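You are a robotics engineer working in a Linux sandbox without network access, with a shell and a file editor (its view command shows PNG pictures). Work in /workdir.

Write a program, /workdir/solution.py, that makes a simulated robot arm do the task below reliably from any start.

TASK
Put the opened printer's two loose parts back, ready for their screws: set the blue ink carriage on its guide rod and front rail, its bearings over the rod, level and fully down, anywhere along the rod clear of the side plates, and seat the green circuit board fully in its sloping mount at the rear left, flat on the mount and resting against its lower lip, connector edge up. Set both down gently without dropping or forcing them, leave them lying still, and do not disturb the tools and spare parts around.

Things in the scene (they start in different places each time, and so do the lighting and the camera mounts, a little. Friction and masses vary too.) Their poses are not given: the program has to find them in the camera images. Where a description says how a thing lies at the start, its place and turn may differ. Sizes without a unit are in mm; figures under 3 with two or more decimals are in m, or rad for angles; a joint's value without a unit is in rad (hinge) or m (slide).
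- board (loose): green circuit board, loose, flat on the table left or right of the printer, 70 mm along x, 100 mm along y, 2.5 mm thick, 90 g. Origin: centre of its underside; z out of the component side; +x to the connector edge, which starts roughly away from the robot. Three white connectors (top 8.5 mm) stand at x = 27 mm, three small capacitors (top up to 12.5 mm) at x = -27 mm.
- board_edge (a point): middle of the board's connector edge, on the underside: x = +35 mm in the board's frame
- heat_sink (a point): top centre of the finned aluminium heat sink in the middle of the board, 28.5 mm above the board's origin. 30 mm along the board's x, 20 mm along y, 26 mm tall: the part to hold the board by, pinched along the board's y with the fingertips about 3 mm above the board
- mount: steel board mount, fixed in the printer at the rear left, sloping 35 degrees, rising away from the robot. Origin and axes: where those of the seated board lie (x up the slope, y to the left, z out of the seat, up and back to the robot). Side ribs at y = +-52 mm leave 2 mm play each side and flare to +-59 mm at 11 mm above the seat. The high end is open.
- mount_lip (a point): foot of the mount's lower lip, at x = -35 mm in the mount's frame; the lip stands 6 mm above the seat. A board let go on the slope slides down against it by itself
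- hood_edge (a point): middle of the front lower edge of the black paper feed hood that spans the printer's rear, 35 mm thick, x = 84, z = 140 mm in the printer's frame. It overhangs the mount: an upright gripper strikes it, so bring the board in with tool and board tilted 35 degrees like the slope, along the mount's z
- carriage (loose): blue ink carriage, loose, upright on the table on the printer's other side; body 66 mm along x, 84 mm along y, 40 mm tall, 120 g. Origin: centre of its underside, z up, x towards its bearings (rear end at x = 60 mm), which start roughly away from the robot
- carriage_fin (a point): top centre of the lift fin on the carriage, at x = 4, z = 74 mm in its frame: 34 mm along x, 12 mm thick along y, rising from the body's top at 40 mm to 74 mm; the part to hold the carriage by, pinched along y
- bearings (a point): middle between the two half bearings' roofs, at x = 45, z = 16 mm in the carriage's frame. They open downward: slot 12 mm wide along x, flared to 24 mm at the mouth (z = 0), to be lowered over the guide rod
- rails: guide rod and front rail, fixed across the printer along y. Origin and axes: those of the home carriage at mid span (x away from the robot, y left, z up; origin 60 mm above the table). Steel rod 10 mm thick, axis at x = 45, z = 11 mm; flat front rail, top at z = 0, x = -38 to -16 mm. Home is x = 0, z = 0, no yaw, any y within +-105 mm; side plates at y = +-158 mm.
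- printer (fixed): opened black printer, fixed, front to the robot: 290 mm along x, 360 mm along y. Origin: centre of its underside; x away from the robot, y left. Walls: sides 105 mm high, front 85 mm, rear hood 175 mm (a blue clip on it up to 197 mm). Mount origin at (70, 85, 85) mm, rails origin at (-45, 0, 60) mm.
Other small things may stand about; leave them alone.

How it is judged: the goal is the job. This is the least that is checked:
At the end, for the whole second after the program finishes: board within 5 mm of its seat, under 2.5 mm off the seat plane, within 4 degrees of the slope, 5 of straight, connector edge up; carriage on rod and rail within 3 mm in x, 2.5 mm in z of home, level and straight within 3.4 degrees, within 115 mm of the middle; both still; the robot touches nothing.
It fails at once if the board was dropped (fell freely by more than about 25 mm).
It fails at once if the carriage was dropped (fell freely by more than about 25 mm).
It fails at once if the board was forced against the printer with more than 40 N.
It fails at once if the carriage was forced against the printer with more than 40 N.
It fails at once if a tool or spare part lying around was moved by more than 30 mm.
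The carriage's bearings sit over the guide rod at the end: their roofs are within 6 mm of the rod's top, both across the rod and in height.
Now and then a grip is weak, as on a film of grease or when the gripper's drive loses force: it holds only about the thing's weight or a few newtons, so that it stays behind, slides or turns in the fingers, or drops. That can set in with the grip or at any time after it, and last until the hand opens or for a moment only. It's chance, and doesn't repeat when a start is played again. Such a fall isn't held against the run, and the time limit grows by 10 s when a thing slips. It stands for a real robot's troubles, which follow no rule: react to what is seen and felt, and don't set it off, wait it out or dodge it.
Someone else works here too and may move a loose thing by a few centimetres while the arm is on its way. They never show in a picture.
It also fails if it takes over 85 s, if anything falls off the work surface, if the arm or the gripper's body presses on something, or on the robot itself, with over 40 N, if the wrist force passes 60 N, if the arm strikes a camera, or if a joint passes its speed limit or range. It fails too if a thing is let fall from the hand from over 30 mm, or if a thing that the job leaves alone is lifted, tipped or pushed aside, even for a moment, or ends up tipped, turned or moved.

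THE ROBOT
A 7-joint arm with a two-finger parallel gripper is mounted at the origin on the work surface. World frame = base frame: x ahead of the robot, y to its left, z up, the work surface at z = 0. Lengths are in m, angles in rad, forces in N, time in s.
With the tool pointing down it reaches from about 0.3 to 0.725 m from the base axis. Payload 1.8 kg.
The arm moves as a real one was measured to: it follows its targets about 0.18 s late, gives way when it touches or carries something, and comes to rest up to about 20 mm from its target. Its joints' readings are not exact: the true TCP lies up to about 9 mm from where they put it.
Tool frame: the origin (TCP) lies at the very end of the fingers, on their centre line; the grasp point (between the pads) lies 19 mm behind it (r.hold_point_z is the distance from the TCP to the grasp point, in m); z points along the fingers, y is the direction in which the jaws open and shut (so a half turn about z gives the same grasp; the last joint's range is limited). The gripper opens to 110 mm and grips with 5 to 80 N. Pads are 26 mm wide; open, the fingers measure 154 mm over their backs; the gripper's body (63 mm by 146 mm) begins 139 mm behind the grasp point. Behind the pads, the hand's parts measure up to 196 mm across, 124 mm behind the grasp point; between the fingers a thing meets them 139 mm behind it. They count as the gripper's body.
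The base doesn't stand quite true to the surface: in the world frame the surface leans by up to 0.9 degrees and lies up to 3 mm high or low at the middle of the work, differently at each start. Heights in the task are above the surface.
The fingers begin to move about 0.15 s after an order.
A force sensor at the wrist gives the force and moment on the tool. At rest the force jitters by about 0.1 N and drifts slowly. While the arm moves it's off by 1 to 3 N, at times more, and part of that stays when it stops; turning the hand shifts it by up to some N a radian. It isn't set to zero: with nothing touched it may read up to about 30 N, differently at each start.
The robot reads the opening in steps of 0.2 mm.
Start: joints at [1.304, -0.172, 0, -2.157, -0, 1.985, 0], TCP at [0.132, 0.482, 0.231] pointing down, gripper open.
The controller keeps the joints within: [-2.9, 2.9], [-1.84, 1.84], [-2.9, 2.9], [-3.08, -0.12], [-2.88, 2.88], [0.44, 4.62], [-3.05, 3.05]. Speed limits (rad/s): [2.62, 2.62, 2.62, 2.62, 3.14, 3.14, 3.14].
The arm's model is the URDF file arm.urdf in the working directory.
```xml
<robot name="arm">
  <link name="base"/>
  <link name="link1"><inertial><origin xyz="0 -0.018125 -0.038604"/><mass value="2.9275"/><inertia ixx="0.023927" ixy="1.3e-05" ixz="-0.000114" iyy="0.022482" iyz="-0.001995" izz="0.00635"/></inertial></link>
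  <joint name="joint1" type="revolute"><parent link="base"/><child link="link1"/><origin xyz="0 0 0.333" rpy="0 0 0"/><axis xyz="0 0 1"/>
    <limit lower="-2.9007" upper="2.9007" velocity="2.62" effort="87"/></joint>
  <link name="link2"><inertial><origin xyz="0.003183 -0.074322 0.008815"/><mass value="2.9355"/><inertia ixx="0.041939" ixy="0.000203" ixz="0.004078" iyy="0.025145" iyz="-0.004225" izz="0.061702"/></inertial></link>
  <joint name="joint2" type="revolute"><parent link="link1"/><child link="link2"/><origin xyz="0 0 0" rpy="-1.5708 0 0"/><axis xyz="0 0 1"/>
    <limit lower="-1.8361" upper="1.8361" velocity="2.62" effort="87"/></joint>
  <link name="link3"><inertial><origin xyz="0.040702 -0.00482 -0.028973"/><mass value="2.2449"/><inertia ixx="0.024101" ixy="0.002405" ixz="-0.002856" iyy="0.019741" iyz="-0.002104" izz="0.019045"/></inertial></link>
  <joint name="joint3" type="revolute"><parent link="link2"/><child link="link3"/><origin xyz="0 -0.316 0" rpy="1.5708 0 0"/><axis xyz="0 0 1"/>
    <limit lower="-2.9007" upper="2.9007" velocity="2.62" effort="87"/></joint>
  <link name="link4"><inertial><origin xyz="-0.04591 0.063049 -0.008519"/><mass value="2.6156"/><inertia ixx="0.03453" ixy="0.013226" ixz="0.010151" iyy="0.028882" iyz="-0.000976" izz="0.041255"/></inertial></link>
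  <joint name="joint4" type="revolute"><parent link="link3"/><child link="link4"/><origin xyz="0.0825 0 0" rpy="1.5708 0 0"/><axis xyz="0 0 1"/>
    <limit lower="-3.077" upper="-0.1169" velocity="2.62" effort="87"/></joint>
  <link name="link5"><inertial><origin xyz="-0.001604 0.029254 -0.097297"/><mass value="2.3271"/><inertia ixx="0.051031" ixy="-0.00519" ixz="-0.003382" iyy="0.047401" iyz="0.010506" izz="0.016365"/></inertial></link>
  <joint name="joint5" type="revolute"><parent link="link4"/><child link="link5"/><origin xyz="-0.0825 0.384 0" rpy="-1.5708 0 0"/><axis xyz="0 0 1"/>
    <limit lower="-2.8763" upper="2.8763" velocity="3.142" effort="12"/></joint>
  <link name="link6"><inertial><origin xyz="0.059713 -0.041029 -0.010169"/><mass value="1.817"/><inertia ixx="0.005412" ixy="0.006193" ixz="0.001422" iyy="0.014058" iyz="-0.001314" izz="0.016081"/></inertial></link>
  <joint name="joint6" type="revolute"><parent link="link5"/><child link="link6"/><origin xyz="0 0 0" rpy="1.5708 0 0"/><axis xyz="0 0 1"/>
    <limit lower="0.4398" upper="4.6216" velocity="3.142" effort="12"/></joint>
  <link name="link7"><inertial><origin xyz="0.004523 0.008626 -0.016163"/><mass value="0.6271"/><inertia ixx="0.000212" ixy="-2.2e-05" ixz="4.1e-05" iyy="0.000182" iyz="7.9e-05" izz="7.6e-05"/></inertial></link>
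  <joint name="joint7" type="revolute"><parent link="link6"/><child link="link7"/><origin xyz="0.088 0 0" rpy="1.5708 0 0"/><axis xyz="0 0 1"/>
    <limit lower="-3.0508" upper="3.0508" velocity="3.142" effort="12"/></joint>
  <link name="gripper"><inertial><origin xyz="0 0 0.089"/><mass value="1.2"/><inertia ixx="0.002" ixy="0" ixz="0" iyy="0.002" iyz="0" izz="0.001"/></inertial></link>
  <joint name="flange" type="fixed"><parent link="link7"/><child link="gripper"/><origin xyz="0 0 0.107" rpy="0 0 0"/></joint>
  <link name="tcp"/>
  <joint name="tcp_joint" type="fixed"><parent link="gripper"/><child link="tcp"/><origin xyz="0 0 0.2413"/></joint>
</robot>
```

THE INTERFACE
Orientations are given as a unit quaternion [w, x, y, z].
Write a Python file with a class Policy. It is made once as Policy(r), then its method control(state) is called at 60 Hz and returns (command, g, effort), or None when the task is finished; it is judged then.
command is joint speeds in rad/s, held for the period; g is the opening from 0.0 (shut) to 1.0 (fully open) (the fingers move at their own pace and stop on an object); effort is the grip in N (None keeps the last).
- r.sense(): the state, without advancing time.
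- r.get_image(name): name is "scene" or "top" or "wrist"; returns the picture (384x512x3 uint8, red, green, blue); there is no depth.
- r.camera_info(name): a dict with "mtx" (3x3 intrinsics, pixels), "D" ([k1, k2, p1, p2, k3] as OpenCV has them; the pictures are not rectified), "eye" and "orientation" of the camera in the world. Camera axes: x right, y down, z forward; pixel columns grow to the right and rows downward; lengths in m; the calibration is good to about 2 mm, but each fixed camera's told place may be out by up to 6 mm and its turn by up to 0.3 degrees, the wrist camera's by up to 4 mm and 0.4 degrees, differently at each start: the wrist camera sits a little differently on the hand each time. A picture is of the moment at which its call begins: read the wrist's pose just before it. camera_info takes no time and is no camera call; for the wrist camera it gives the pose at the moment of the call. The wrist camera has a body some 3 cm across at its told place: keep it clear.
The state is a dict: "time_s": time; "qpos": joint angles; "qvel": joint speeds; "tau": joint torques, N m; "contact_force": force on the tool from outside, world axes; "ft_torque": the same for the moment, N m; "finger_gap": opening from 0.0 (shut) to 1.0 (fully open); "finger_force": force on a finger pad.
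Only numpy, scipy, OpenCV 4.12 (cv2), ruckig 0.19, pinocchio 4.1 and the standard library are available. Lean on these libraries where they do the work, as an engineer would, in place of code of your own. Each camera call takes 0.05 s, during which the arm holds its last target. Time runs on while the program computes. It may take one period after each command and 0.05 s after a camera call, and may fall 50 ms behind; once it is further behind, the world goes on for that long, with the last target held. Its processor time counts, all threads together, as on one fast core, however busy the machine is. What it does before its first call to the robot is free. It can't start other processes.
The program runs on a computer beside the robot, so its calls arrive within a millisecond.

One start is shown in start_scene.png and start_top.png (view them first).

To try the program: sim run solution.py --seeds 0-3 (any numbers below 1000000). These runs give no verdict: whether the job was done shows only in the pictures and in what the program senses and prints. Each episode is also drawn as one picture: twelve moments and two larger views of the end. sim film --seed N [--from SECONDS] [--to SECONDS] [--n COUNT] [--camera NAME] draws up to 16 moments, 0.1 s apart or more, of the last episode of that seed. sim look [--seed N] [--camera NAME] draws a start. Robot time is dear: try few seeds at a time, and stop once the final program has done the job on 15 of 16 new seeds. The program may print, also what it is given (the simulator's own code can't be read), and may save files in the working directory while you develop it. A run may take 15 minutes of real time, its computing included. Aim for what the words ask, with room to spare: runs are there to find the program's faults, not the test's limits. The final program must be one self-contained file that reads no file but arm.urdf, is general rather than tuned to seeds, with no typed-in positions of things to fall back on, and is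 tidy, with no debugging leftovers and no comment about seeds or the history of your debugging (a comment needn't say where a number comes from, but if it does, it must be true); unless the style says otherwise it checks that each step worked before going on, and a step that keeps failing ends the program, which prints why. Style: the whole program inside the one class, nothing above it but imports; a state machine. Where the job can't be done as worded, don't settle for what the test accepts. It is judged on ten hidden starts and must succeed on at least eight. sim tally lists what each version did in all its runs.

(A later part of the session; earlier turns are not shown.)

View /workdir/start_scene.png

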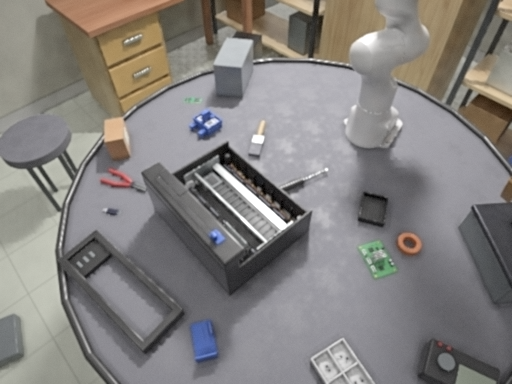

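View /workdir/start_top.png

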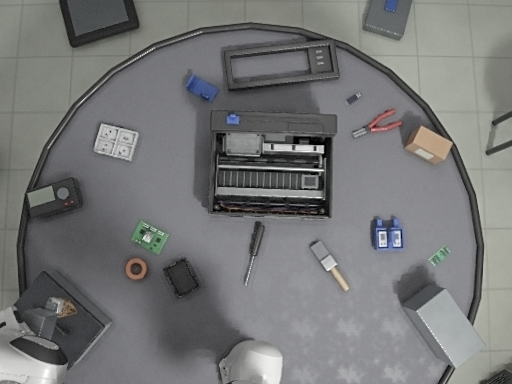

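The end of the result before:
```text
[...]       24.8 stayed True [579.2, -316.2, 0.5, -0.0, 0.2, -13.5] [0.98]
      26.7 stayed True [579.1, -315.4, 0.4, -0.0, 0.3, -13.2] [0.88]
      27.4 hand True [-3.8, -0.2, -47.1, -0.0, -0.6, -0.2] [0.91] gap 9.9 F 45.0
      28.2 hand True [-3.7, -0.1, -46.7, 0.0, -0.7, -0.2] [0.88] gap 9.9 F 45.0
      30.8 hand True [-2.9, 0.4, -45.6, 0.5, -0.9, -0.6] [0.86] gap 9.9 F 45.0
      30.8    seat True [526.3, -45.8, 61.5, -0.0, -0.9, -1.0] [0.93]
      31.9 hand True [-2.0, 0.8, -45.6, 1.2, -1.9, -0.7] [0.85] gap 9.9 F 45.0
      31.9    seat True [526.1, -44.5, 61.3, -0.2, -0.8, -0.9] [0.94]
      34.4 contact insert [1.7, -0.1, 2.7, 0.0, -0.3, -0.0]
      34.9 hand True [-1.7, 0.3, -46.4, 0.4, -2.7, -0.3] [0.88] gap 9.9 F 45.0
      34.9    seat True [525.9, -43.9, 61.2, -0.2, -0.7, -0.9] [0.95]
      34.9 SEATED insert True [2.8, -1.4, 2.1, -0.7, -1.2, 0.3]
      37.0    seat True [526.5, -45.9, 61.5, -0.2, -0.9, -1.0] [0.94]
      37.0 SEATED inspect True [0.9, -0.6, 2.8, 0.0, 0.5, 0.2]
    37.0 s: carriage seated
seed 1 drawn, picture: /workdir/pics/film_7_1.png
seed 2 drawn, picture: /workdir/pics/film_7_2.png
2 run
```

```bash
cd /workdir; python3 dev/show.py 316847
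```

View /tmp/a.png

View /tmp/b.png

View /workdir/pics/film_7_2.png

```text
key 0
```

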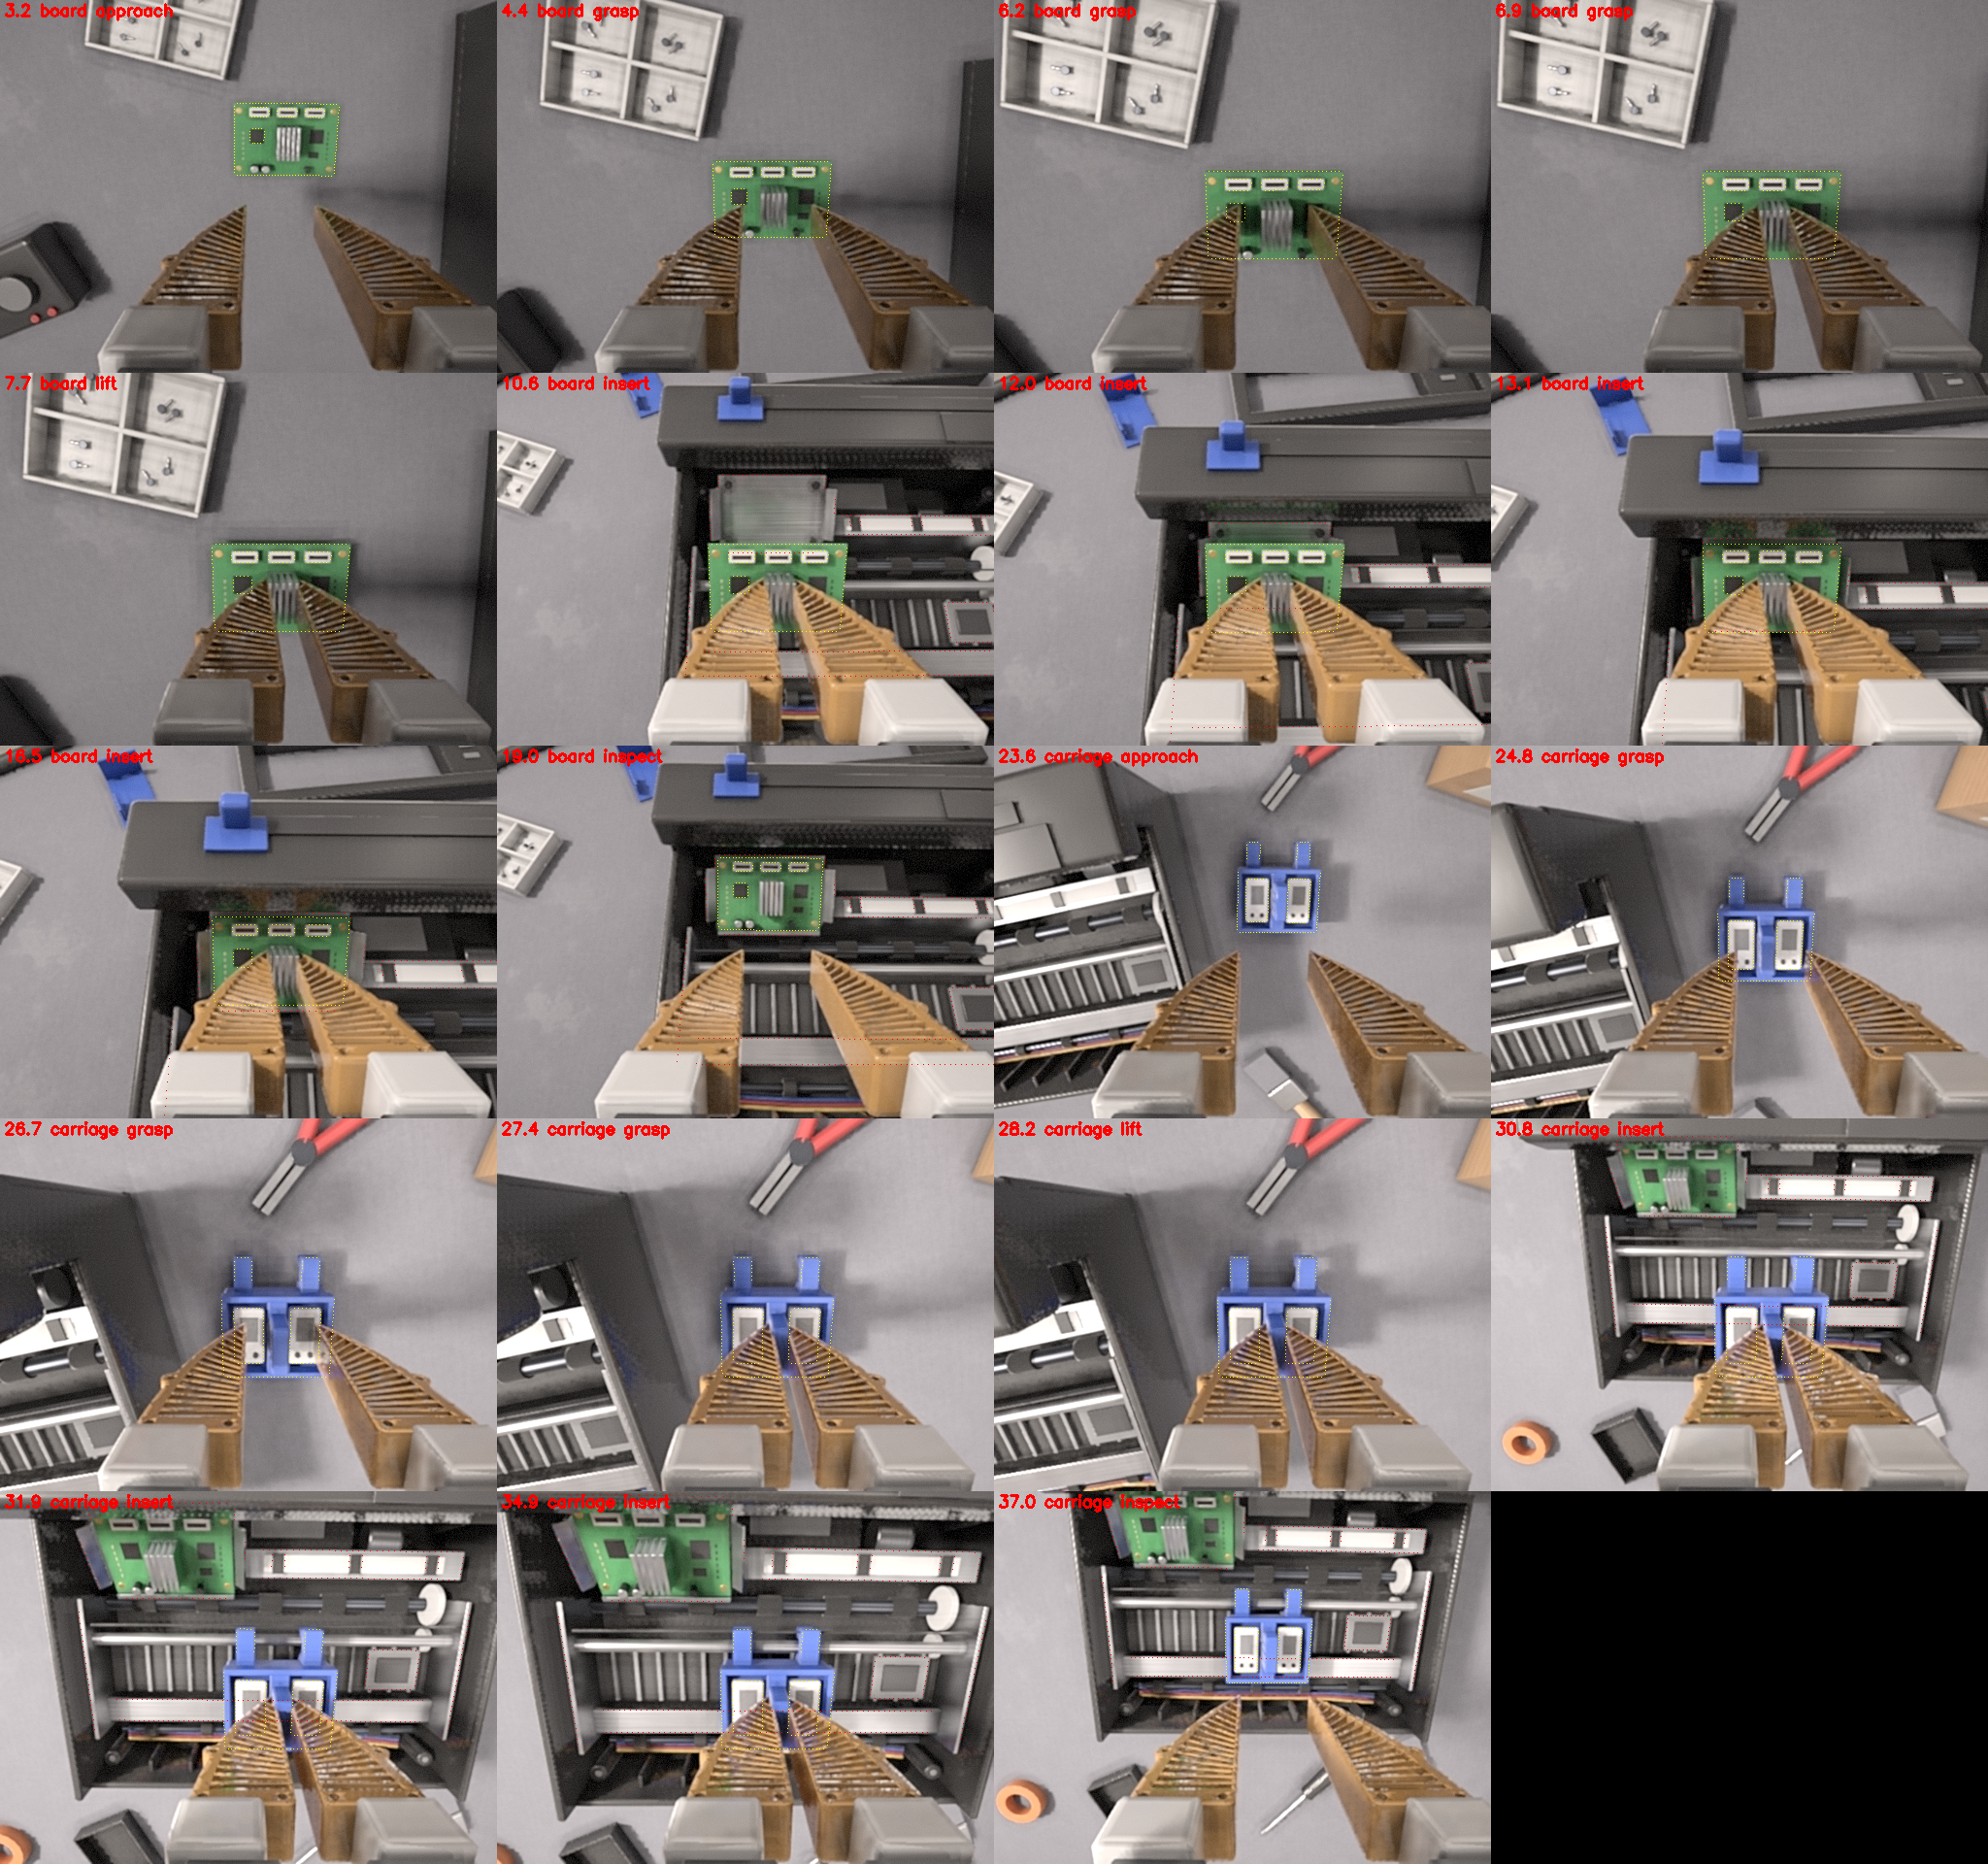

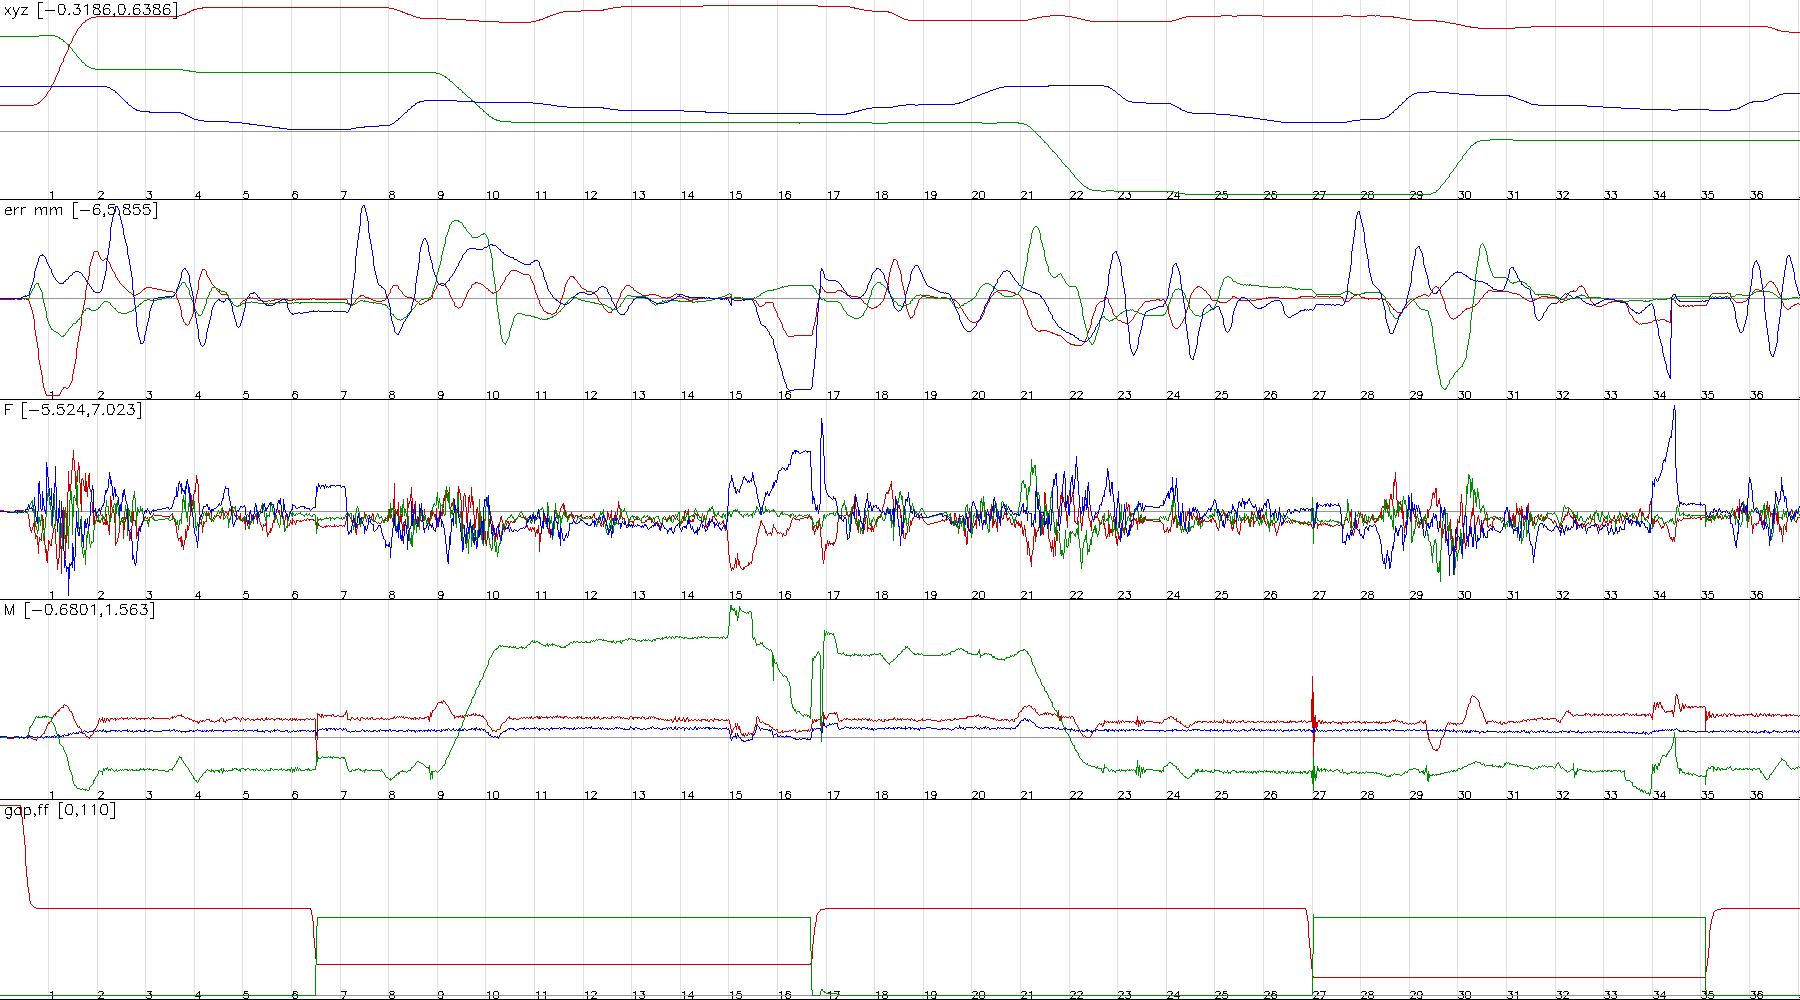

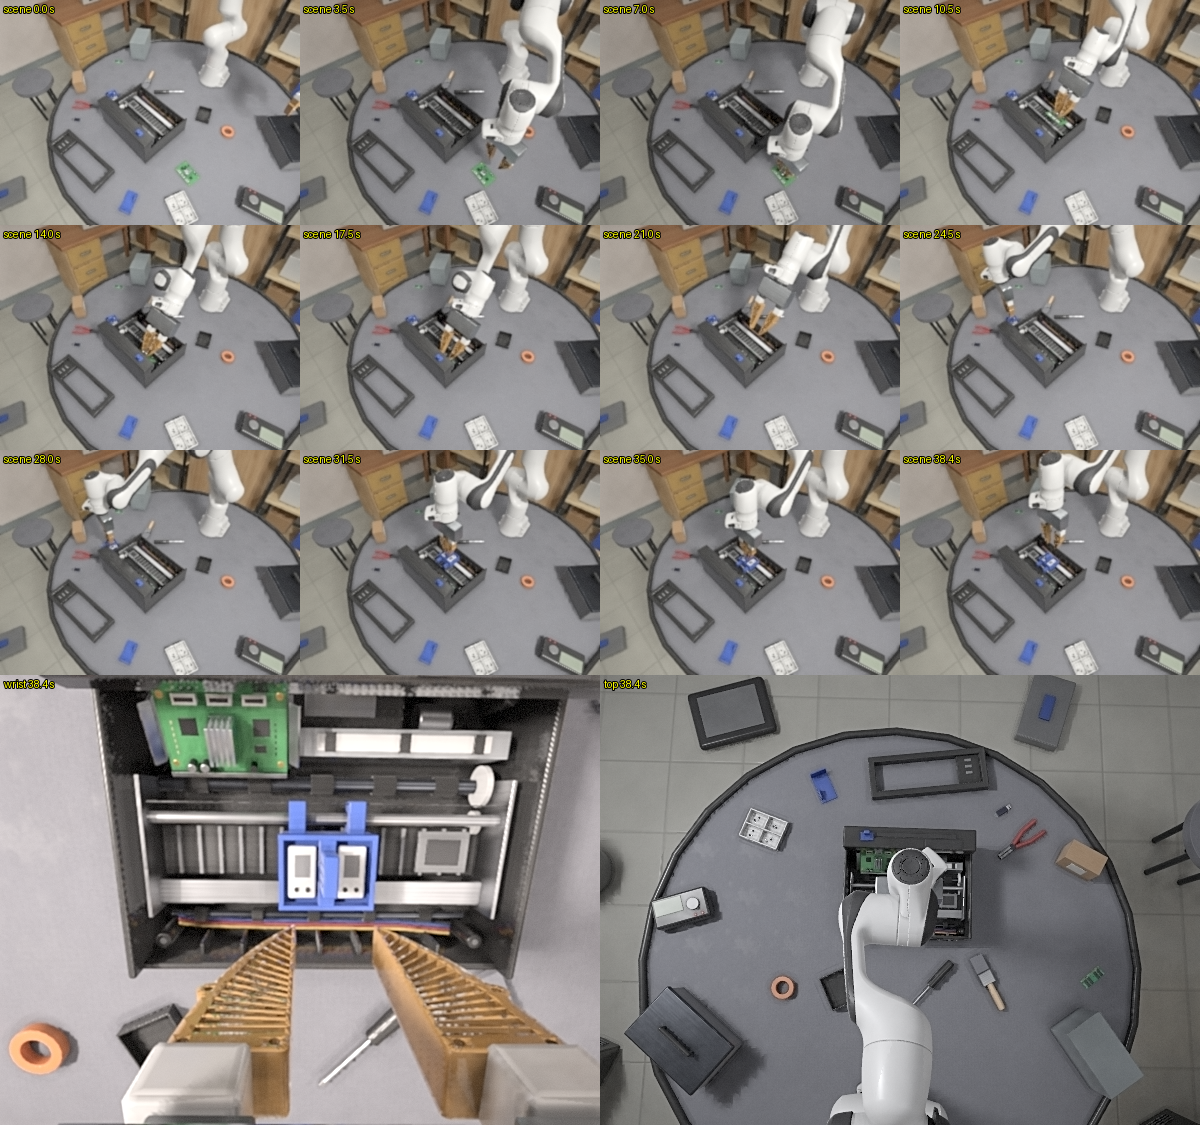

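```bash
cd /workdir/dev; python3 - <<'E'
from ed import *
rep("    TIME_LIMIT = 85.0\n","")
rep("carry -> insert -> release","carry -> insert -> seat -> release")
fn('grasp','''
    def grasp(self):
        """Come down around the handle, checking that the part stays put, and pinch it."""
        part = self.part
        yield from self.move(self.grasp_pose(part.top + 0.015))
        if not (yield from self.part_stayed(0.008)):
            self.setback("part moved before the grasp")
            return self.approach()
        yield from self.move(self.grasp_pose(part.top + 0.008))
        if (yield from self.move(self.grasp_pose(part.grasp_z), speed=0.035, guard=5.0)):
            yield from self.move(self.ref_pose() @ self.frame(z=-0.003))
        stayed = yield from self.part_stayed(0.006)
        if not stayed or self.separation(self.tool_pose(), self.grasp_pose(part.grasp_z))[0] > 0.009:
            self.setback("fingers did not come down around the handle")
            return self.recover()
        self.opening = 0.0
        yield from self.wait_for_fingers()
        self.in_hand = np.linalg.inv(self.tool_pose()) @ part.pose
        view = yield from self.take_view()
        if not self.measure_in_hand(view) or self.grip_is_weak():
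            self.setback("no firm grip on the handle")
            return self.recover()
        self.as_grasped = self.in_hand
        part.pose = view.tool @ self.in_hand
        if part.table_place is None:
            part.table_place = part.pose
        return self.lift()
''')
fn('lift','''
    def lift(self):
        """Raise the part a little and check that it came along."""
        yield from self.move(self.ref_pose() @ self.frame(z=-0.018))
        view = yield from self.take_view()
        if not self.measure_in_hand(view) or self.slipped(0.003, 4) or self.grip_is_weak():
            self.setback("grip gave way as the part was lifted")
            return self.put_down(self.part.pose)
        return self.carry()
''')
fn('carry','''
    def carry(self):
        """Take the part over the side wall to where its insertion starts."""
        pose = self.ref_pose() @ self.in_hand
        if self.separation(pose, self.seat_pose())[0] < 0.05:
            yield from self.back_out()
            return self.insert()
        yield from self.move_part(self.carry_pose(pose))
        if self.grip_is_weak():
            self.setback("grip gave way on the way up")
            return self.put_down(self.part.pose)
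        yield from self.move_part(self.seat_pose(self.part.way_in[0]), speed=0.35)
        return self.insert()
''')
fn('insert','''
    def insert(self):
        """Follow the way in to just above the seat, measuring part and printer at each stop."""
        part = self.part
        for point in part.way_in[1:] + part.way_in[-1:]:
            view = yield from self.take_view()
            if not self.measure_in_hand(view) or self.slipped(0.015, 12):
                self.setback("part slipped on the way")
                return self.take_back()
            if not self.measure_printer(view):
                self.setback("printer not recognised from close by")
                break
            if (yield from self.move_part(self.seat_pose(point), speed=0.1, guard=8.0)):
                self.setback("part met something on the way in")
                break
        else:
            return self.seat()
        yield from self.back_out()
        return self.insert()

    def seat(self):
        """Feel the part into its seat and check that it is there before letting go."""
        for push in self.part.pushes:
            goal = self.frame(*(self.seat_pose()[:3, :3] @ push)) @ self.ref_pose()
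            yield from self.move(goal, speed=0.015, guard=self.part.touch)
        self.ease_off()
        view = yield from self.take_view()
        if self.measure_in_hand(view) and self.measure_printer(view):
            if not self.seated(view.tool @ self.in_hand, slack=1.6):
                self.setback("part stopped short of its seat")
                yield from self.back_out()
                return self.insert()
        return self.release()
''')
fn('put_down','''
    def take_back(self):
        """Carry a badly held part out of the printer, to above its place on the table."""
        yield from self.back_out()
        yield from self.move_part(self.carry_pose(self.ref_pose() @ self.in_hand))
        yield from self.move_part(self.carry_pose(self.part.table_place), speed=0.35)
        return self.put_down(self.part.table_place)

    def put_down(self, place):
        """Lower a badly held part to a place where it has lain, to be grasped anew."""
        above = place @ self.frame(z=0.035)
        if (self.ref_pose() @ self.in_hand)[2, 3] > above[2, 3]:
            yield from self.move_part(above)
        yield from self.move_part(place @ self.frame(z=-0.004), speed=0.03, guard=5.0)
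        self.ease_off()
        return self.recover()
''')
fn('rise_with_part','')
rep('''    def slipped(self''','''    def grip_is_weak(self):
        return not self.holding() or self.sensed["finger_force"] < 0.5 * self.GRIP_FORCE

    def slipped(self''')
fn('measure_in_hand','''
    def measure_in_hand(self, view):
        """Update the held part's pose; its tilt changes only if that fits clearly better."""
        if not self.holding():
            return False
        pose, support = self.fit(view, self.part, [view.tool @ self.in_hand], reach=12, tilt=0.004)
        pad = self.frame(z=-0.012)
        swung = [view.tool @ pad @ self.frame(z=slide, pitch=pitch) @ np.linalg.inv(pad) @ self.in_hand
                 for pitch in np.radians(np.arange(-30, 31, 10)) for slide in (0.0, 0.012)]
        other, other_support = self.fit(view, self.part, swung, reach=12, tilt=0.1)
        if other_support > support + 0.03 and self.separation(pose, other)[1] > 4:
            pose, support = other, other_support
        if support > self.MIN_SUPPORT:
            self.in_hand = np.linalg.inv(view.tool) @ pose
        return support > self.MIN_SUPPORT
''')
fn('measure_printer','''
    def measure_printer(self, view):
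        pose, support = self.fit(view, self.printer, [self.printer.pose], reach=30, tilt=0.005)
        if support > self.MIN_SUPPORT:
            self.printer.pose = pose
        return support > self.MIN_SUPPORT
''')
fn('track','''
    def fit(self, view, thing, guesses, reach, tilt):
        """A thing's pose within `reach` pixels of one of the guesses, and its support."""
        slopes = self.slopes(view, thing)
        return self.refine(view, slopes, thing, self.search(view, slopes, thing, guesses, reach), tilt)
''')
rep('''        pose = self.track(view, self.part, before, reach=60, tilt=0.01)
        if pose is None:''','''        pose, support = self.fit(view, self.part, [before], reach=60, tilt=0.005)
        if support < self.MIN_SUPPORT:''')
rep('''        pose = self.track(view, part, part.pose, reach=12, tilt=0.05)
        if pose is None or''','''        pose, support = self.fit(view, part, [self.seat_pose()], reach=20, tilt=0.05)
        if support < self.MIN_SUPPORT or''')
rep("        self.part.pose = self.tool_pose() @ self.in_hand\n","")
rep("None, 0.55","None, self.MIN_SUPPORT");rep("support > 0.4 ","support > self.MIN_SUPPORT ")
rep("(25, 255, 255))\n\n","(25, 255, 255))\n    MIN_SUPPORT = 0.55              # share of a model's visible points that must lie on edges\n\n")
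rep('''stop if the fingers lose it."""
''','''stop if the fingers lose it."""
        if not self.holding():
            return False
''')
rep('''self.hold(np.array(self.sensed["qpos"]))''','self.ease_off()')
fn('hold','''
    def ease_off(self):
        """Stop where the arm is, without pushing on."""
        self.q_ref, self.v_ref, self.a_ref = np.array(self.sensed["qpos"]), np.zeros(7), np.zeros(7)
        self.past_refs.clear()
        self.integral[:] = 0.0
''')
rep("(0.004, 0, 0.018)","(0.006, 0, 0.018)");rep("[(0.005, 0, -0.007), (-0.004, 0, 0)]","[(0, 0, -0.024), (-0.008, 0, 0)]");rep("[(0, 0, -0.008)]","[(0, 0, -0.033)]")
E
sed -i 's/def hold(s,q)/def ease_off(s)/; s/super().hold(q)/super().ease_off()/' tail.py; sh go.sh 3-8
```

```text
seed 3: ran (40.08 s, 1.62 s of it while the program computed)
  peaks (forces smoothed over 0.04 s; joint_speed as a share of its limit): {'wrist_N': 5.38, 'joint_speed': 0.35}; upsets: ['board was moved 25 mm at 1.0 s']
  printed:
    key 311335
      0.0 find top [386.9, 363.1, -0.0, -0.0, 0.0, 11.9] [0.82] cpu 0.08
      2.8 find wrist [381.5, 392.3, 3.1, 0.0, -0.0, 11.7] [0.96] cpu 0.24
      4.1 stayed True [380.6, 392.4, 2.3, 0.0, -0.1, 11.8] [0.96]
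      5.8 stayed True [380.1, 392.4, 2.2, 0.0, -0.2, 11.8] [0.96]
      6.6 hand True [-0.6, 0.6, -5.7, 0.0, -0.1, 0.0] [0.99, 0.99] gap 17.7 F 45.0
      7.4 hand True [-0.4, 0.6, -5.4, 0.0, -0.1, 0.0] [1.0, 1.0] gap 17.7 F 45.0
      10.9 hand True [0.1, 0.8, -4.3, 0.0, -0.1, 0.2] [1.0, 0.97] gap 17.7 F 45.0
      10.9    seat True [666.8, 179.3, 88.9, 0.2, -35.3, 4.8] [0.89]
      12.2 hand True [-0.1, 0.9, -4.2, 0.0, -0.1, -0.0] [0.97, 1.0] gap 17.7 F 45.0
      12.2    seat True [666.3, 178.6, 88.8, 0.2, -35.4, 4.8] [0.63]
      13.2 hand True [-0.5, 0.7, -4.9, 0.0, -0.2, 0.1] [0.86, 0.86] gap 17.7 F 45.0
      13.2    seat True [666.2, 177.9, 88.6, 0.3, -35.4, 4.7] [0.83]
      14.7 contact seat [6.4, -0.0, 3.9, 0.0, -0.0, -0.0]
      15.5 contact seat [1.7, 0.8, 4.1, 0.1, -0.1, 0.0]
      15.8 contact seat [1.8, 0.6, 4.2, 0.1, -0.2, 0.1]
      16.0 hand True [-1.1, 0.5, -6.6, 0.0, -0.2, 0.2] [0.85, 0.85] gap 17.7 F 45.0
      16.0    seat True [665.6, 177.7, 88.6, 0.3, -35.4, 4.7] [0.82]
      16.0 SEATED seat True [1.7, 0.6, 2.1, -0.0, -0.2, 0.2]
      18.4    seat True [666.4, 178.9, 89.8, 0.4, -35.4, 4.7] [0.75]
      18.4 SEATED inspect True [1.6, 0.6, 2.1, 0.0, 0.9, 0.2]
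    18.4 s: board seated
      18.4 find top [337.2, -387.2, -0.0, -0.0, 0.0, -1.6] [0.85, 0.31, 0.23] cpu 0.23
      23.9 find wrist [338.6, -391.9, -2.2, -0.0, 0.0, -2.1] [1.0] cpu 0.20
      25.2 stayed True [340.0, -391.0, -1.5, -0.0, 0.1, -2.1] [0.99]
      27.0 stayed True [341.0, -390.5, -0.5, 0.0, 0.2, -2.0] [0.88]
      27.8 hand True [-3.2, 0.8, -46.8, 0.0, 0.1, -0.2] [0.93, 0.93] gap 9.9 F 45.0
      28.6 hand True [-3.2, 0.8, -47.2, 0.1, 0.1, -0.1] [0.93, 0.93] gap 9.9 F 45.0
      31.9 hand True [-2.4, 1.1, -45.1, 0.1, 0.1, -0.4] [0.87, 0.86] gap 9.9 F 45.0
      31.9    seat True [563.1, 78.1, 63.6, 0.0, -0.7, 4.5] [0.9]
      33.1 hand True [0.4, 0.8, -47.3, 0.2, -4.1, -0.0] [0.9, 0.94] gap 9.9 F 45.0
      33.1    seat True [562.5, 79.0, 63.3, -0.1, -1.0, 4.6] [0.96]
      36.0 contact seat [2.3, 0.2, 1.9, 0.1, -0.2, 0.0]
      36.2 contact seat [2.2, 0.2, 1.8, 0.1, -0.2, 0.0]
      36.5 hand True [0.8, 0.9, -46.9, 0.2, -4.1, -0.1] [0.93, 0.9] gap 9.9 F 45.0
      36.5    seat True [562.4, 79.1, 62.9, -0.3, -1.2, 4.6] [0.89]
      36.5 SEATED seat True [2.8, 0.1, 2.6, 0.2, -0.1, -0.1]
      38.7    seat True [563.3, 77.9, 63.0, -0.3, -1.2, 4.5] [0.97]
      38.7 SEATED inspect True [0.3, 0.0, 2.6, 0.1, 1.0, 0.0]
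    38.7 s: carriage seated
seed 4: ran (38.88 s, 1.57 s of it while the program computed)
  peaks (forces smoothed over 0.04 s; joint_speed as a share of its limit): {'wrist_N': 6.24, 'joint_speed': 0.49}
  printed:
    key 323834
      0.0 find top [529.7, -300.5, -0.3, 0.0, 0.0, -14.7] [0.72] cpu 0.08
      3.8 find wrist [541.2, -307.6, 5.9, -0.0, -0.0, -14.5] [0.98] cpu 0.23
      5.0 stayed True [541.1, -307.1, 5.3, -0.1, 0.0, -14.6] [0.89]
      6.8 stayed True [541.0, -306.4, 4.9, -0.1, 0.1, -14.6] [0.82]
      7.5 hand True [-0.1, 0.4, -6.7, -0.0, 0.1, 0.0] [0.91, 0.91] gap 17.7 F 45.0
      8.3 hand True [0.0, 0.5, -6.3, -0.1, 0.1, 0.0] [0.84, 0.84] gap 17.7 F 45.0
      12.4 hand True [0.7, 0.3, -4.9, -0.1, 0.1, 0.6] [0.89, 0.94] gap 17.7 F 45.0
      12.4    seat True [657.5, 140.1, 87.7, -0.1, -34.9, -4.2] [0.86]
      13.8 hand True [0.7, 0.5, -5.1, -0.1, 0.1, 0.2] [0.99, 0.99] gap 17.7 F 45.0
      13.8    seat True [657.6, 139.1, 86.8, -0.2, -34.9, -4.1] [0.7]
      14.8 hand True [0.3, 0.3, -5.1, -0.1, 0.1, 0.2] [0.75, 0.75] gap 17.7 F 45.0
      14.8    seat True [657.4, 138.7, 86.6, -0.2, -34.9, -4.1] [0.85]
      16.3 contact seat [6.3, -0.1, 3.0, 0.0, -0.0, 0.0]
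      17.2 contact seat [2.3, 0.3, 3.1, 0.1, -0.2, -0.0]
      17.4 contact seat [2.4, 0.3, 3.2, 0.1, -0.2, -0.0]
      17.7 hand True [-0.5, 0.1, -8.2, -0.1, 0.1, 0.5] [0.66, 0.71] gap 17.7 F 45.0
      17.7    seat True [657.0, 138.5, 86.3, -0.2, -34.9, -4.1] [0.82]
      17.7 SEATED seat True [2.2, 0.3, 0.1, -0.0, -0.2, 0.2]
      19.9    seat True [657.6, 139.8, 87.5, -0.1, -34.8, -4.2] [0.83]
      19.9 SEATED inspect True [2.3, 0.4, -0.1, 0.2, 0.9, -0.2]
    19.9 s: board seated
      20.0 find top [455.6, 328.5, -0.1, 0.0, 0.0, -9.5] [0.86, 0.3, 0.17] cpu 0.23
      23.6 find wrist [469.2, 330.0, 2.6, -0.0, -0.0, -8.6] [1.0] cpu 0.22
      24.9 stayed True [468.7, 329.8, 2.5, -0.0, -0.0, -8.6] [0.93]
      26.8 stayed True [468.0, 329.7, 2.6, -0.0, -0.1, -8.1] [0.81]
      27.5 hand True [-5.2, 0.4, -46.3, 0.0, -0.1, 0.1] [0.83, 0.84] gap 9.9 F 45.0
      28.3 hand True [-5.3, 0.4, -46.6, 0.0, -0.1, 0.1] [0.86, 0.86] gap 9.9 F 45.0
      30.9 hand True [-5.0, 0.6, -46.4, 0.0, -0.1, -0.0] [0.78, 0.78] gap 9.9 F 45.0
      30.9    seat True [537.6, 57.5, 62.7, -0.4, 0.1, -4.7] [0.96]
      32.1 hand True [-5.3, 0.5, -46.4, 0.0, -0.1, 0.2] [0.67, 0.68] gap 9.9 F 45.0
      32.1    seat True [537.1, 58.4, 62.4, -0.6, 0.1, -4.6] [0.94]
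      34.8 contact seat [0.7, 0.2, 0.4, 0.1, -0.1, 0.0]
      35.0 contact seat [0.8, 0.3, 0.4, 0.1, -0.1, 0.0]
      35.3 hand True [-5.2, 0.5, -45.7, 0.0, -0.1, 0.2] [0.77, 0.77] gap 9.9 F 45.0
      35.3    seat True [536.9, 59.0, 62.3, -0.7, 0.1, -4.6] [0.94]
      35.3 SEATED seat True [1.2, -0.3, 1.2, 0.1, -0.1, -0.1]
      37.5    seat True [537.5, 57.8, 62.5, -0.7, 0.0, -4.7] [0.96]
      37.5 SEATED inspect True [1.2, 0.2, 1.7, 0.6, 0.4, -0.1]
    37.5 s: carriage seated
seed 5: ran (40.18 s, 1.79 s of it while the program computed)
  peaks (forces smoothed over 0.04 s; joint_speed as a share of its limit): {'wrist_N': 16.55, 'joint_speed': 0.41}
  printed:
    key 319785
      0.0 find top [421.4, 335.4, -0.1, -0.0, -0.0, -17.9] [0.83] cpu 0.08
      3.0 find wrist [431.8, 333.8, 6.5, 0.1, 0.0, -17.7] [0.99] cpu 0.23
      4.2 stayed True [430.9, 333.7, 5.3, 0.1, -0.0, -17.6] [0.93]
      6.0 stayed True [430.3, 334.0, 5.3, 0.1, -0.1, -17.6] [0.88]
      6.7 hand True [-0.8, -0.3, -6.1, 0.0, -0.0, -0.1] [0.89, 0.89] gap 19.5 F 3.8
    6.7 s, board: no firm grip on the handle; retrying
      8.2 find wrist [431.1, 333.4, 5.3, 0.0, -0.0, -17.8] [0.93] cpu 0.23
      9.4 find wrist [431.9, 333.4, 6.0, 0.0, 0.0, -17.8] [0.98] cpu 0.21
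      10.6 stayed True [431.0, 333.5, 5.2, 0.1, -0.0, -17.7] [0.92]
      12.3 stayed True [430.3, 333.8, 5.3, 0.1, -0.1, -17.5] [0.91]
      13.1 hand True [-1.1, -0.2, -6.0, 0.1, -0.0, -0.2] [0.88, 0.89] gap 17.1 F 45.0
      13.8 hand True [-0.8, -0.2, -5.6, 0.1, -0.0, -0.2] [0.88, 0.88] gap 17.1 F 45.0
      17.2 hand True [-0.1, 0.0, -3.2, 0.1, -0.1, -0.0] [0.99, 0.97] gap 17.1 F 45.0
      17.2    seat True [647.0, 64.0, 87.1, 0.5, -35.1, -2.9] [0.85]
      18.6 hand True [-0.4, 0.1, -3.8, 0.1, -0.0, -0.1] [0.99, 0.99] gap 17.1 F 45.0
      18.6    seat True [645.1, 63.9, 87.2, 0.6, -35.1, -2.6] [0.58]
      19.5 hand True [-0.4, -0.0, -3.6, 0.2, -0.1, -0.0] [0.99, 0.99] gap 17.1 F 45.0
      19.5    seat True [644.9, 63.7, 87.2, 0.7, -35.1, -2.7] [0.71]
      21.1 contact seat [6.2, -0.0, 3.7, -0.0, -0.0, 0.0]
      21.9 contact seat [2.3, 0.6, 4.0, 0.1, -0.1, -0.0]
      22.2 contact seat [2.5, 0.5, 4.0, 0.1, -0.2, -0.0]
      22.4 hand True [-0.7, -0.2, -4.9, 0.2, -0.0, -0.1] [0.97, 0.99] gap 17.1 F 45.0
      22.4    seat True [644.3, 63.4, 86.9, 0.7, -35.1, -2.7] [0.79]
      22.4 SEATED seat True [2.7, 0.6, 2.5, 0.0, -0.2, -0.1]
      24.9    seat True [646.3, 63.9, 87.9, 0.8, -35.1, -2.9] [0.79]
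      24.9 SEATED inspect False [2.4, 0.8, 4.0, 0.3, 0.4, -0.0]
    24.9 s, board: part does not lie in its seat; retrying
      26.4 find wrist [646.2, 65.6, 79.7, -3.4, -8.6, 179.4] [0.56] cpu 0.17
      32.0 find wrist None [0.32] cpu 0.20
    32.0 s, board: part not seen from close by; retrying
      33.6 find wrist None [0.48] cpu 0.18
      33.8 find top None [0.52] cpu 0.08
      33.9 find scene None [] cpu 0.01
    33.9 s, board: part not found; retrying
      38.3 find top None [0.52] cpu 0.08
      38.5 find scene None [] cpu 0.00
    38.5 s, board: part not found; retrying
      38.7 find top None [0.53] cpu 0.08
      38.8 find scene None [] cpu 0.01
    Gave up on the board: part not found, after 5 retries
seed 6: ran (39.21 s, 1.61 s of it while the program computed)
  peaks (forces smoothed over 0.04 s; joint_speed as a share of its limit): {'wrist_N': 6.23, 'joint_speed': 0.4}
  printed:
    key 362632
      0.0 find top [391.3, 460.4, -0.2, -0.0, 0.0, 9.9] [0.76] cpu 0.09
      2.8 find wrist [403.4, 464.9, 13.1, 0.0, 0.0, 9.5] [0.99] cpu 0.25
      4.0 stayed True [403.0, 464.4, 12.2, 0.1, 0.0, 9.6] [0.93]
      5.8 stayed True [402.1, 464.4, 11.9, 0.1, 0.1, 9.7] [0.86]
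      6.5 hand True [-0.8, -0.5, -6.4, 0.0, 0.1, 0.1] [0.95, 0.95] gap 17.6 F 45.0
      7.3 hand True [-0.5, -0.5, -5.9, 0.0, 0.1, 0.1] [0.96, 0.96] gap 17.6 F 45.0
      10.6 hand True [-0.2, -0.4, -4.4, 0.1, 0.1, 0.6] [0.97, 0.94] gap 17.6 F 45.0
      10.6    seat True [703.8, 149.0, 91.2, 0.1, -34.9, -1.1] [0.84]
      12.0 hand True [-0.3, -0.2, -4.9, 0.1, 0.1, 0.1] [0.99, 0.99] gap 17.6 F 45.0
      12.0    seat True [703.1, 148.2, 91.0, 0.1, -34.8, -1.0] [0.71]
      12.9 hand True [-0.2, -0.3, -4.4, 0.1, 0.1, 0.0] [0.8, 0.8] gap 17.6 F 45.0
      12.9    seat True [703.4, 147.8, 91.0, 0.1, -34.8, -1.2] [0.9]
      14.5 contact seat [6.2, -0.0, 3.7, 0.0, -0.0, 0.0]
      15.5 contact seat [2.1, 0.6, 3.9, 0.1, -0.3, -0.0]
      15.7 hand True [-1.5, -0.8, -8.4, 0.1, 0.1, 0.2] [0.83, 0.88] gap 17.6 F 45.0
      15.7    seat True [702.8, 147.6, 90.8, 0.2, -34.8, -1.1] [0.88]
      15.7 SEATED seat True [1.5, 0.3, -0.3, -0.1, -0.3, 0.1]
      17.9    seat True [702.9, 148.7, 92.2, 0.4, -34.8, -1.1] [0.81]
      17.9 SEATED inspect True [2.2, 0.3, -0.8, -0.3, 1.7, -0.0]
    17.9 s: board seated
      18.0 find top [539.8, -405.9, -0.0, -0.0, 0.0, 12.8] [0.84, 0.29, 0.0] cpu 0.22
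      23.4 find wrist [542.3, -411.7, 6.6, -0.0, -0.0, 11.8] [1.0] cpu 0.21
      24.6 stayed True [542.9, -410.8, 7.5, -0.0, 0.0, 11.8] [0.93]
      26.4 stayed True [543.0, -410.3, 7.5, -0.0, 0.0, 12.0] [0.83]
      27.2 hand True [-3.7, -0.5, -46.7, -0.0, 0.1, 0.2] [0.84, 0.84] gap 9.9 F 45.0
      28.0 hand True [-3.9, -0.5, -46.9, 0.0, 0.0, 0.3] [0.82, 0.81] gap 9.9 F 45.0
      31.2 hand True [-3.5, -0.4, -45.5, -0.0, 0.1, 0.3] [0.71, 0.57] gap 9.9 F 45.0
      31.2    seat True [590.7, 59.2, 68.2, -0.0, 0.2, -1.5] [0.94]
      32.4 hand True [-3.7, -0.6, -46.4, -0.0, 0.0, 0.4] [0.76, 0.62] gap 9.9 F 45.0
      32.4    seat True [590.3, 60.1, 67.9, -0.2, 0.2, -1.3] [0.95]
      35.1 contact seat [1.3, 0.2, 0.2, 0.1, -0.2, -0.0]
      35.3 contact seat [1.1, 0.2, 0.1, 0.1, -0.2, -0.0]
      35.6 hand True [-2.8, -0.7, -46.2, -0.0, 0.0, 0.3] [0.79, 0.62] gap 9.9 F 45.0
      35.6    seat True [590.0, 60.6, 67.8, -0.3, 0.1, -1.3] [0.96]
      35.6 SEATED seat True [2.3, -0.4, 0.5, 0.1, -0.2, -0.1]
      37.8    seat True [590.5, 59.4, 68.1, -0.3, 0.1, -1.4] [0.94]
      37.8 SEATED inspect True [2.1, -0.2, 1.0, 0.0, -0.5, -0.1]
    37.8 s: carriage seated
seed 7: ran (25.46 s, 0.94 s of it while the program computed)
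  peaks (forces smoothed over 0.04 s; joint_speed as a share of its limit): {'wrist_N': 4.3, 'joint_speed': 0.39}
  printed:
    key 295714
      0.0 find top [586.5, 307.7, 0.1, 0.0, 0.0, 0.2] [0.78] cpu 0.08
      3.1 find wrist [594.6, 308.2, 11.8, 0.0, -0.0, 0.2] [0.98] cpu 0.22
      4.3 stayed True [594.0, 308.1, 11.2, 0.0, -0.0, 0.2] [0.97]
      6.1 stayed True [593.6, 308.6, 11.2, 0.1, -0.1, 0.3] [0.95]
      6.8 hand True [-0.6, 1.4, -6.2, 0.0, -0.0, 0.2] [0.99, 0.99] gap 17.7 F 45.0
      7.6 hand True [-0.3, 1.4, -5.7, 0.1, -0.0, 0.2] [0.99, 0.99] gap 17.7 F 45.0
      11.2 hand True [0.1, 1.6, -4.5, 0.1, -0.0, 0.3] [0.95, 0.94] gap 17.7 F 45.0
      11.2    seat True [669.5, 82.8, 90.6, 0.3, -35.0, -4.2] [0.93]
      12.5 hand True [-0.5, 1.7, -5.3, 0.1, -0.0, 0.1] [0.99, 0.99] gap 17.7 F 45.0
      12.5    seat True [668.8, 82.3, 90.4, 0.3, -35.0, -4.1] [0.67]
      13.4 hand True [-0.6, 1.6, -5.4, 0.0, -0.1, 0.1] [0.89, 0.89] gap 17.7 F 45.0
      13.4    seat True [668.3, 82.1, 90.4, 0.3, -35.1, -4.1] [0.83]
      14.9 contact seat [6.3, -0.0, 3.7, 0.0, -0.0, 0.0]
      15.8 contact seat [2.0, 1.0, 3.9, 0.1, -0.2, -0.1]
      16.1 contact seat [2.1, 0.7, 4.0, 0.1, -0.2, -0.1]
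      16.3 hand True [-1.1, 1.4, -7.3, 0.0, -0.1, 0.1] [0.86, 0.87] gap 17.7 F 45.0
      16.3    seat True [667.9, 81.7, 90.1, 0.3, -35.1, -4.2] [0.8]
      16.3 SEATED seat True [1.9, 1.0, 2.1, 0.1, -0.2, -0.1]
      18.6    seat True [669.0, 82.5, 90.9, 0.4, -35.1, -4.2] [0.79]
      18.6 SEATED inspect False [2.5, 1.0, 3.7, 0.0, 0.4, 0.3]
    18.6 s, board: part does not lie in its seat; retrying
      20.0 find wrist None [0.47] cpu 0.16
      20.2 find top None [0.46] cpu 0.07
      20.3 find scene None [] cpu 0.00
    20.3 s, board: part not found; retrying
      22.9 find top None [0.52] cpu 0.07
      23.0 find scene None [] cpu 0.00
    23.0 s, board: part not found; retrying
      23.3 find top None [0.48] cpu 0.08
      23.4 find scene None [] cpu 0.00
    23.4 s, board: part not found; retrying
      23.6 find top None [0.52] cpu 0.07
      23.7 find scene None [] cpu 0.01
    23.7 s, board: part not found; retrying
      24.0 find top None [0.48] cpu 0.08
      24.1 find scene None [] cpu 0.00
    Gave up on the board: part not found, after 5 retries
seed 8: ran (51.68 s, 2.38 s of it while the program computed)
  peaks (forces smoothed over 0.04 s; joint_speed as a share of its limit): {'wrist_N': 6.56, 'joint_speed': 0.41}; upsets: ['board was moved 16 mm at 2.2 s']
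  printed:
    key 349233
      0.0 find top [461.2, 359.4, -0.2, -0.0, 0.0, -0.6] [0.82] cpu 0.08
      2.9 find wrist [476.8, 377.0, 5.6, 0.0, 0.0, -0.8] [1.0] cpu 0.22
      4.1 stayed True [476.1, 377.3, 4.9, 0.0, -0.0, -0.8] [0.95]
      5.9 stayed True [475.4, 377.6, 4.7, 0.0, -0.0, -0.7] [0.94]
      6.6 hand True [-0.8, 1.4, -6.4, -0.0, -0.0, -0.2] [0.98, 0.98] gap 19.5 F 4.5
    6.6 s, board: no firm grip on the handle; retrying
      8.1 find wrist [476.1, 378.2, 4.6, -0.0, -0.0, -1.0] [0.95] cpu 0.22
      9.3 find wrist [476.9, 377.9, 5.7, 0.0, 0.0, -1.0] [1.0] cpu 0.20
      10.5 stayed True [476.2, 378.3, 5.2, 0.0, -0.0, -1.0] [0.96]
      12.3 stayed True [475.5, 378.6, 4.7, 0.0, -0.0, -0.9] [0.94]
      13.0 hand True [-0.9, 1.5, -6.6, -0.0, 0.0, -0.1] [0.98, 0.98] gap 16.9 F 45.0
      13.8 hand True [-0.6, 1.5, -6.2, -0.0, 0.0, -0.3] [0.98, 0.98] gap 16.9 F 45.0
      16.7 hand True [-0.5, 1.5, -9.5, -0.0, 0.0, 0.0] [0.98, 0.98] gap 16.4 F 45.0
      16.7    seat True [593.8, 104.5, 88.7, 0.0, -35.0, 3.3] [0.92]
      18.1 hand True [-0.7, 1.6, -10.4, -0.0, 0.0, -0.2] [0.98, 0.99] gap 16.4 F 45.0
      18.1    seat True [593.6, 104.2, 86.6, -0.1, -35.0, 3.3] [0.72]
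      19.2 hand True [-0.7, 1.4, -10.3, -0.1, 0.0, -0.2] [0.98, 0.98] gap 16.4 F 45.0
      19.2    seat True [592.4, 104.0, 86.3, -0.1, -35.0, 3.4] [0.87]
      20.8 contact seat [6.1, -0.1, 2.2, -0.0, 0.0, 0.0]
      21.6 contact seat [1.9, 0.4, 2.3, -0.0, 0.0, 0.0]
      21.8 contact seat [2.0, 0.4, 2.2, -0.0, -0.0, 0.0]
      22.1 hand True [-1.3, 1.4, -12.4, -0.1, 0.0, -0.2] [0.94, 0.98] gap 16.4 F 45.0
      22.1    seat True [591.9, 103.5, 85.5, -0.1, -35.0, 3.3] [0.83]
      22.1 SEATED seat True [2.2, 0.7, 0.5, -0.0, 0.0, 0.1]
      24.8    seat True [593.6, 104.5, 88.1, 0.0, -35.0, 3.4] [0.81]
      24.8 SEATED inspect True [2.4, 0.8, 1.8, 0.2, 1.0, -0.1]
    24.8 s: board seated
      24.8 find top [415.2, -368.2, 0.1, -0.0, 0.0, -12.2] [0.89, 0.3, 0.31] cpu 0.22
      29.5 find wrist [417.5, -373.8, 4.2, -0.0, -0.0, -12.3] [1.0] cpu 0.19
      30.7 stayed True [418.2, -372.6, 4.7, -0.1, -0.0, -12.3] [0.95]
      32.5 stayed True [418.3, -371.8, 4.6, -0.1, -0.0, -12.1] [0.88]
      33.3 hand True [-3.8, 1.1, -46.6, -0.0, 0.0, -0.0] [0.88, 0.88] gap 11.0 F 13.7
    33.3 s, carriage: no firm grip on the handle; retrying
      34.8 find wrist [418.4, -372.5, 5.0, -0.0, 0.0, -12.5] [0.95] cpu 0.21
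      36.0 find wrist [417.5, -373.8, 4.2, -0.0, 0.0, -12.4] [1.0] cpu 0.19
      37.2 stayed True [418.5, -372.6, 5.1, -0.1, 0.0, -12.4] [0.95]
      39.1 stayed True [418.5, -371.8, 4.8, -0.1, 0.1, -12.3] [0.85]
      39.9 hand True [-4.2, 1.1, -46.8, -0.0, 0.0, 0.1] [0.84, 0.84] gap 9.4 F 45.0
      40.7 hand True [-4.3, 1.2, -47.2, -0.0, 0.1, 0.1] [0.85, 0.84] gap 9.4 F 45.0
      43.6 hand True [-3.6, 1.3, -46.4, -0.1, 0.1, -0.3] [0.8, 0.83] gap 9.4 F 45.0
      43.6    seat True [487.2, 5.1, 64.0, -0.4, 0.0, 3.0] [0.88]
      44.8 hand True [-3.7, 1.2, -47.1, -0.1, 0.1, -0.2] [0.82, 0.82] gap 9.4 F 45.0
      44.8    seat True [486.7, 6.6, 63.5, -0.8, 0.1, 3.1] [0.94]
      47.5 contact seat [1.6, 0.2, -0.1, 0.0, -0.3, 0.0]
      47.8 contact seat [1.8, 0.2, -0.0, 0.0, -0.3, 0.0]
      48.0 hand True [-3.3, 1.5, -46.2, -0.1, 0.1, 0.0] [0.82, 0.62] gap 9.4 F 45.0
      48.0    seat True [486.5, 7.5, 63.3, -0.9, 0.0, 3.2] [0.95]
      48.0 SEATED seat True [2.4, -0.4, 1.1, 0.1, -0.3, 0.1]
      50.3    seat True [487.0, 5.6, 63.9, -1.0, 0.1, 2.9] [0.92]
      50.3 SEATED inspect True [1.0, -0.3, 2.8, 0.2, 1.0, 0.2]
    50.3 s: carriage seated
seed 3 drawn, picture: /workdir/pics/film_13_3.png
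seed 4 drawn, picture: /workdir/pics/film_13_4.png
seed 5 drawn, picture: /workdir/pics/film_13_5.png
seed 6 drawn, picture: /workdir/pics/film_13_6.png
seed 7 drawn, picture: /workdir/pics/film_13_7.png
seed 8 drawn, picture: /workdir/pics/film_13_8.png
6 run
```

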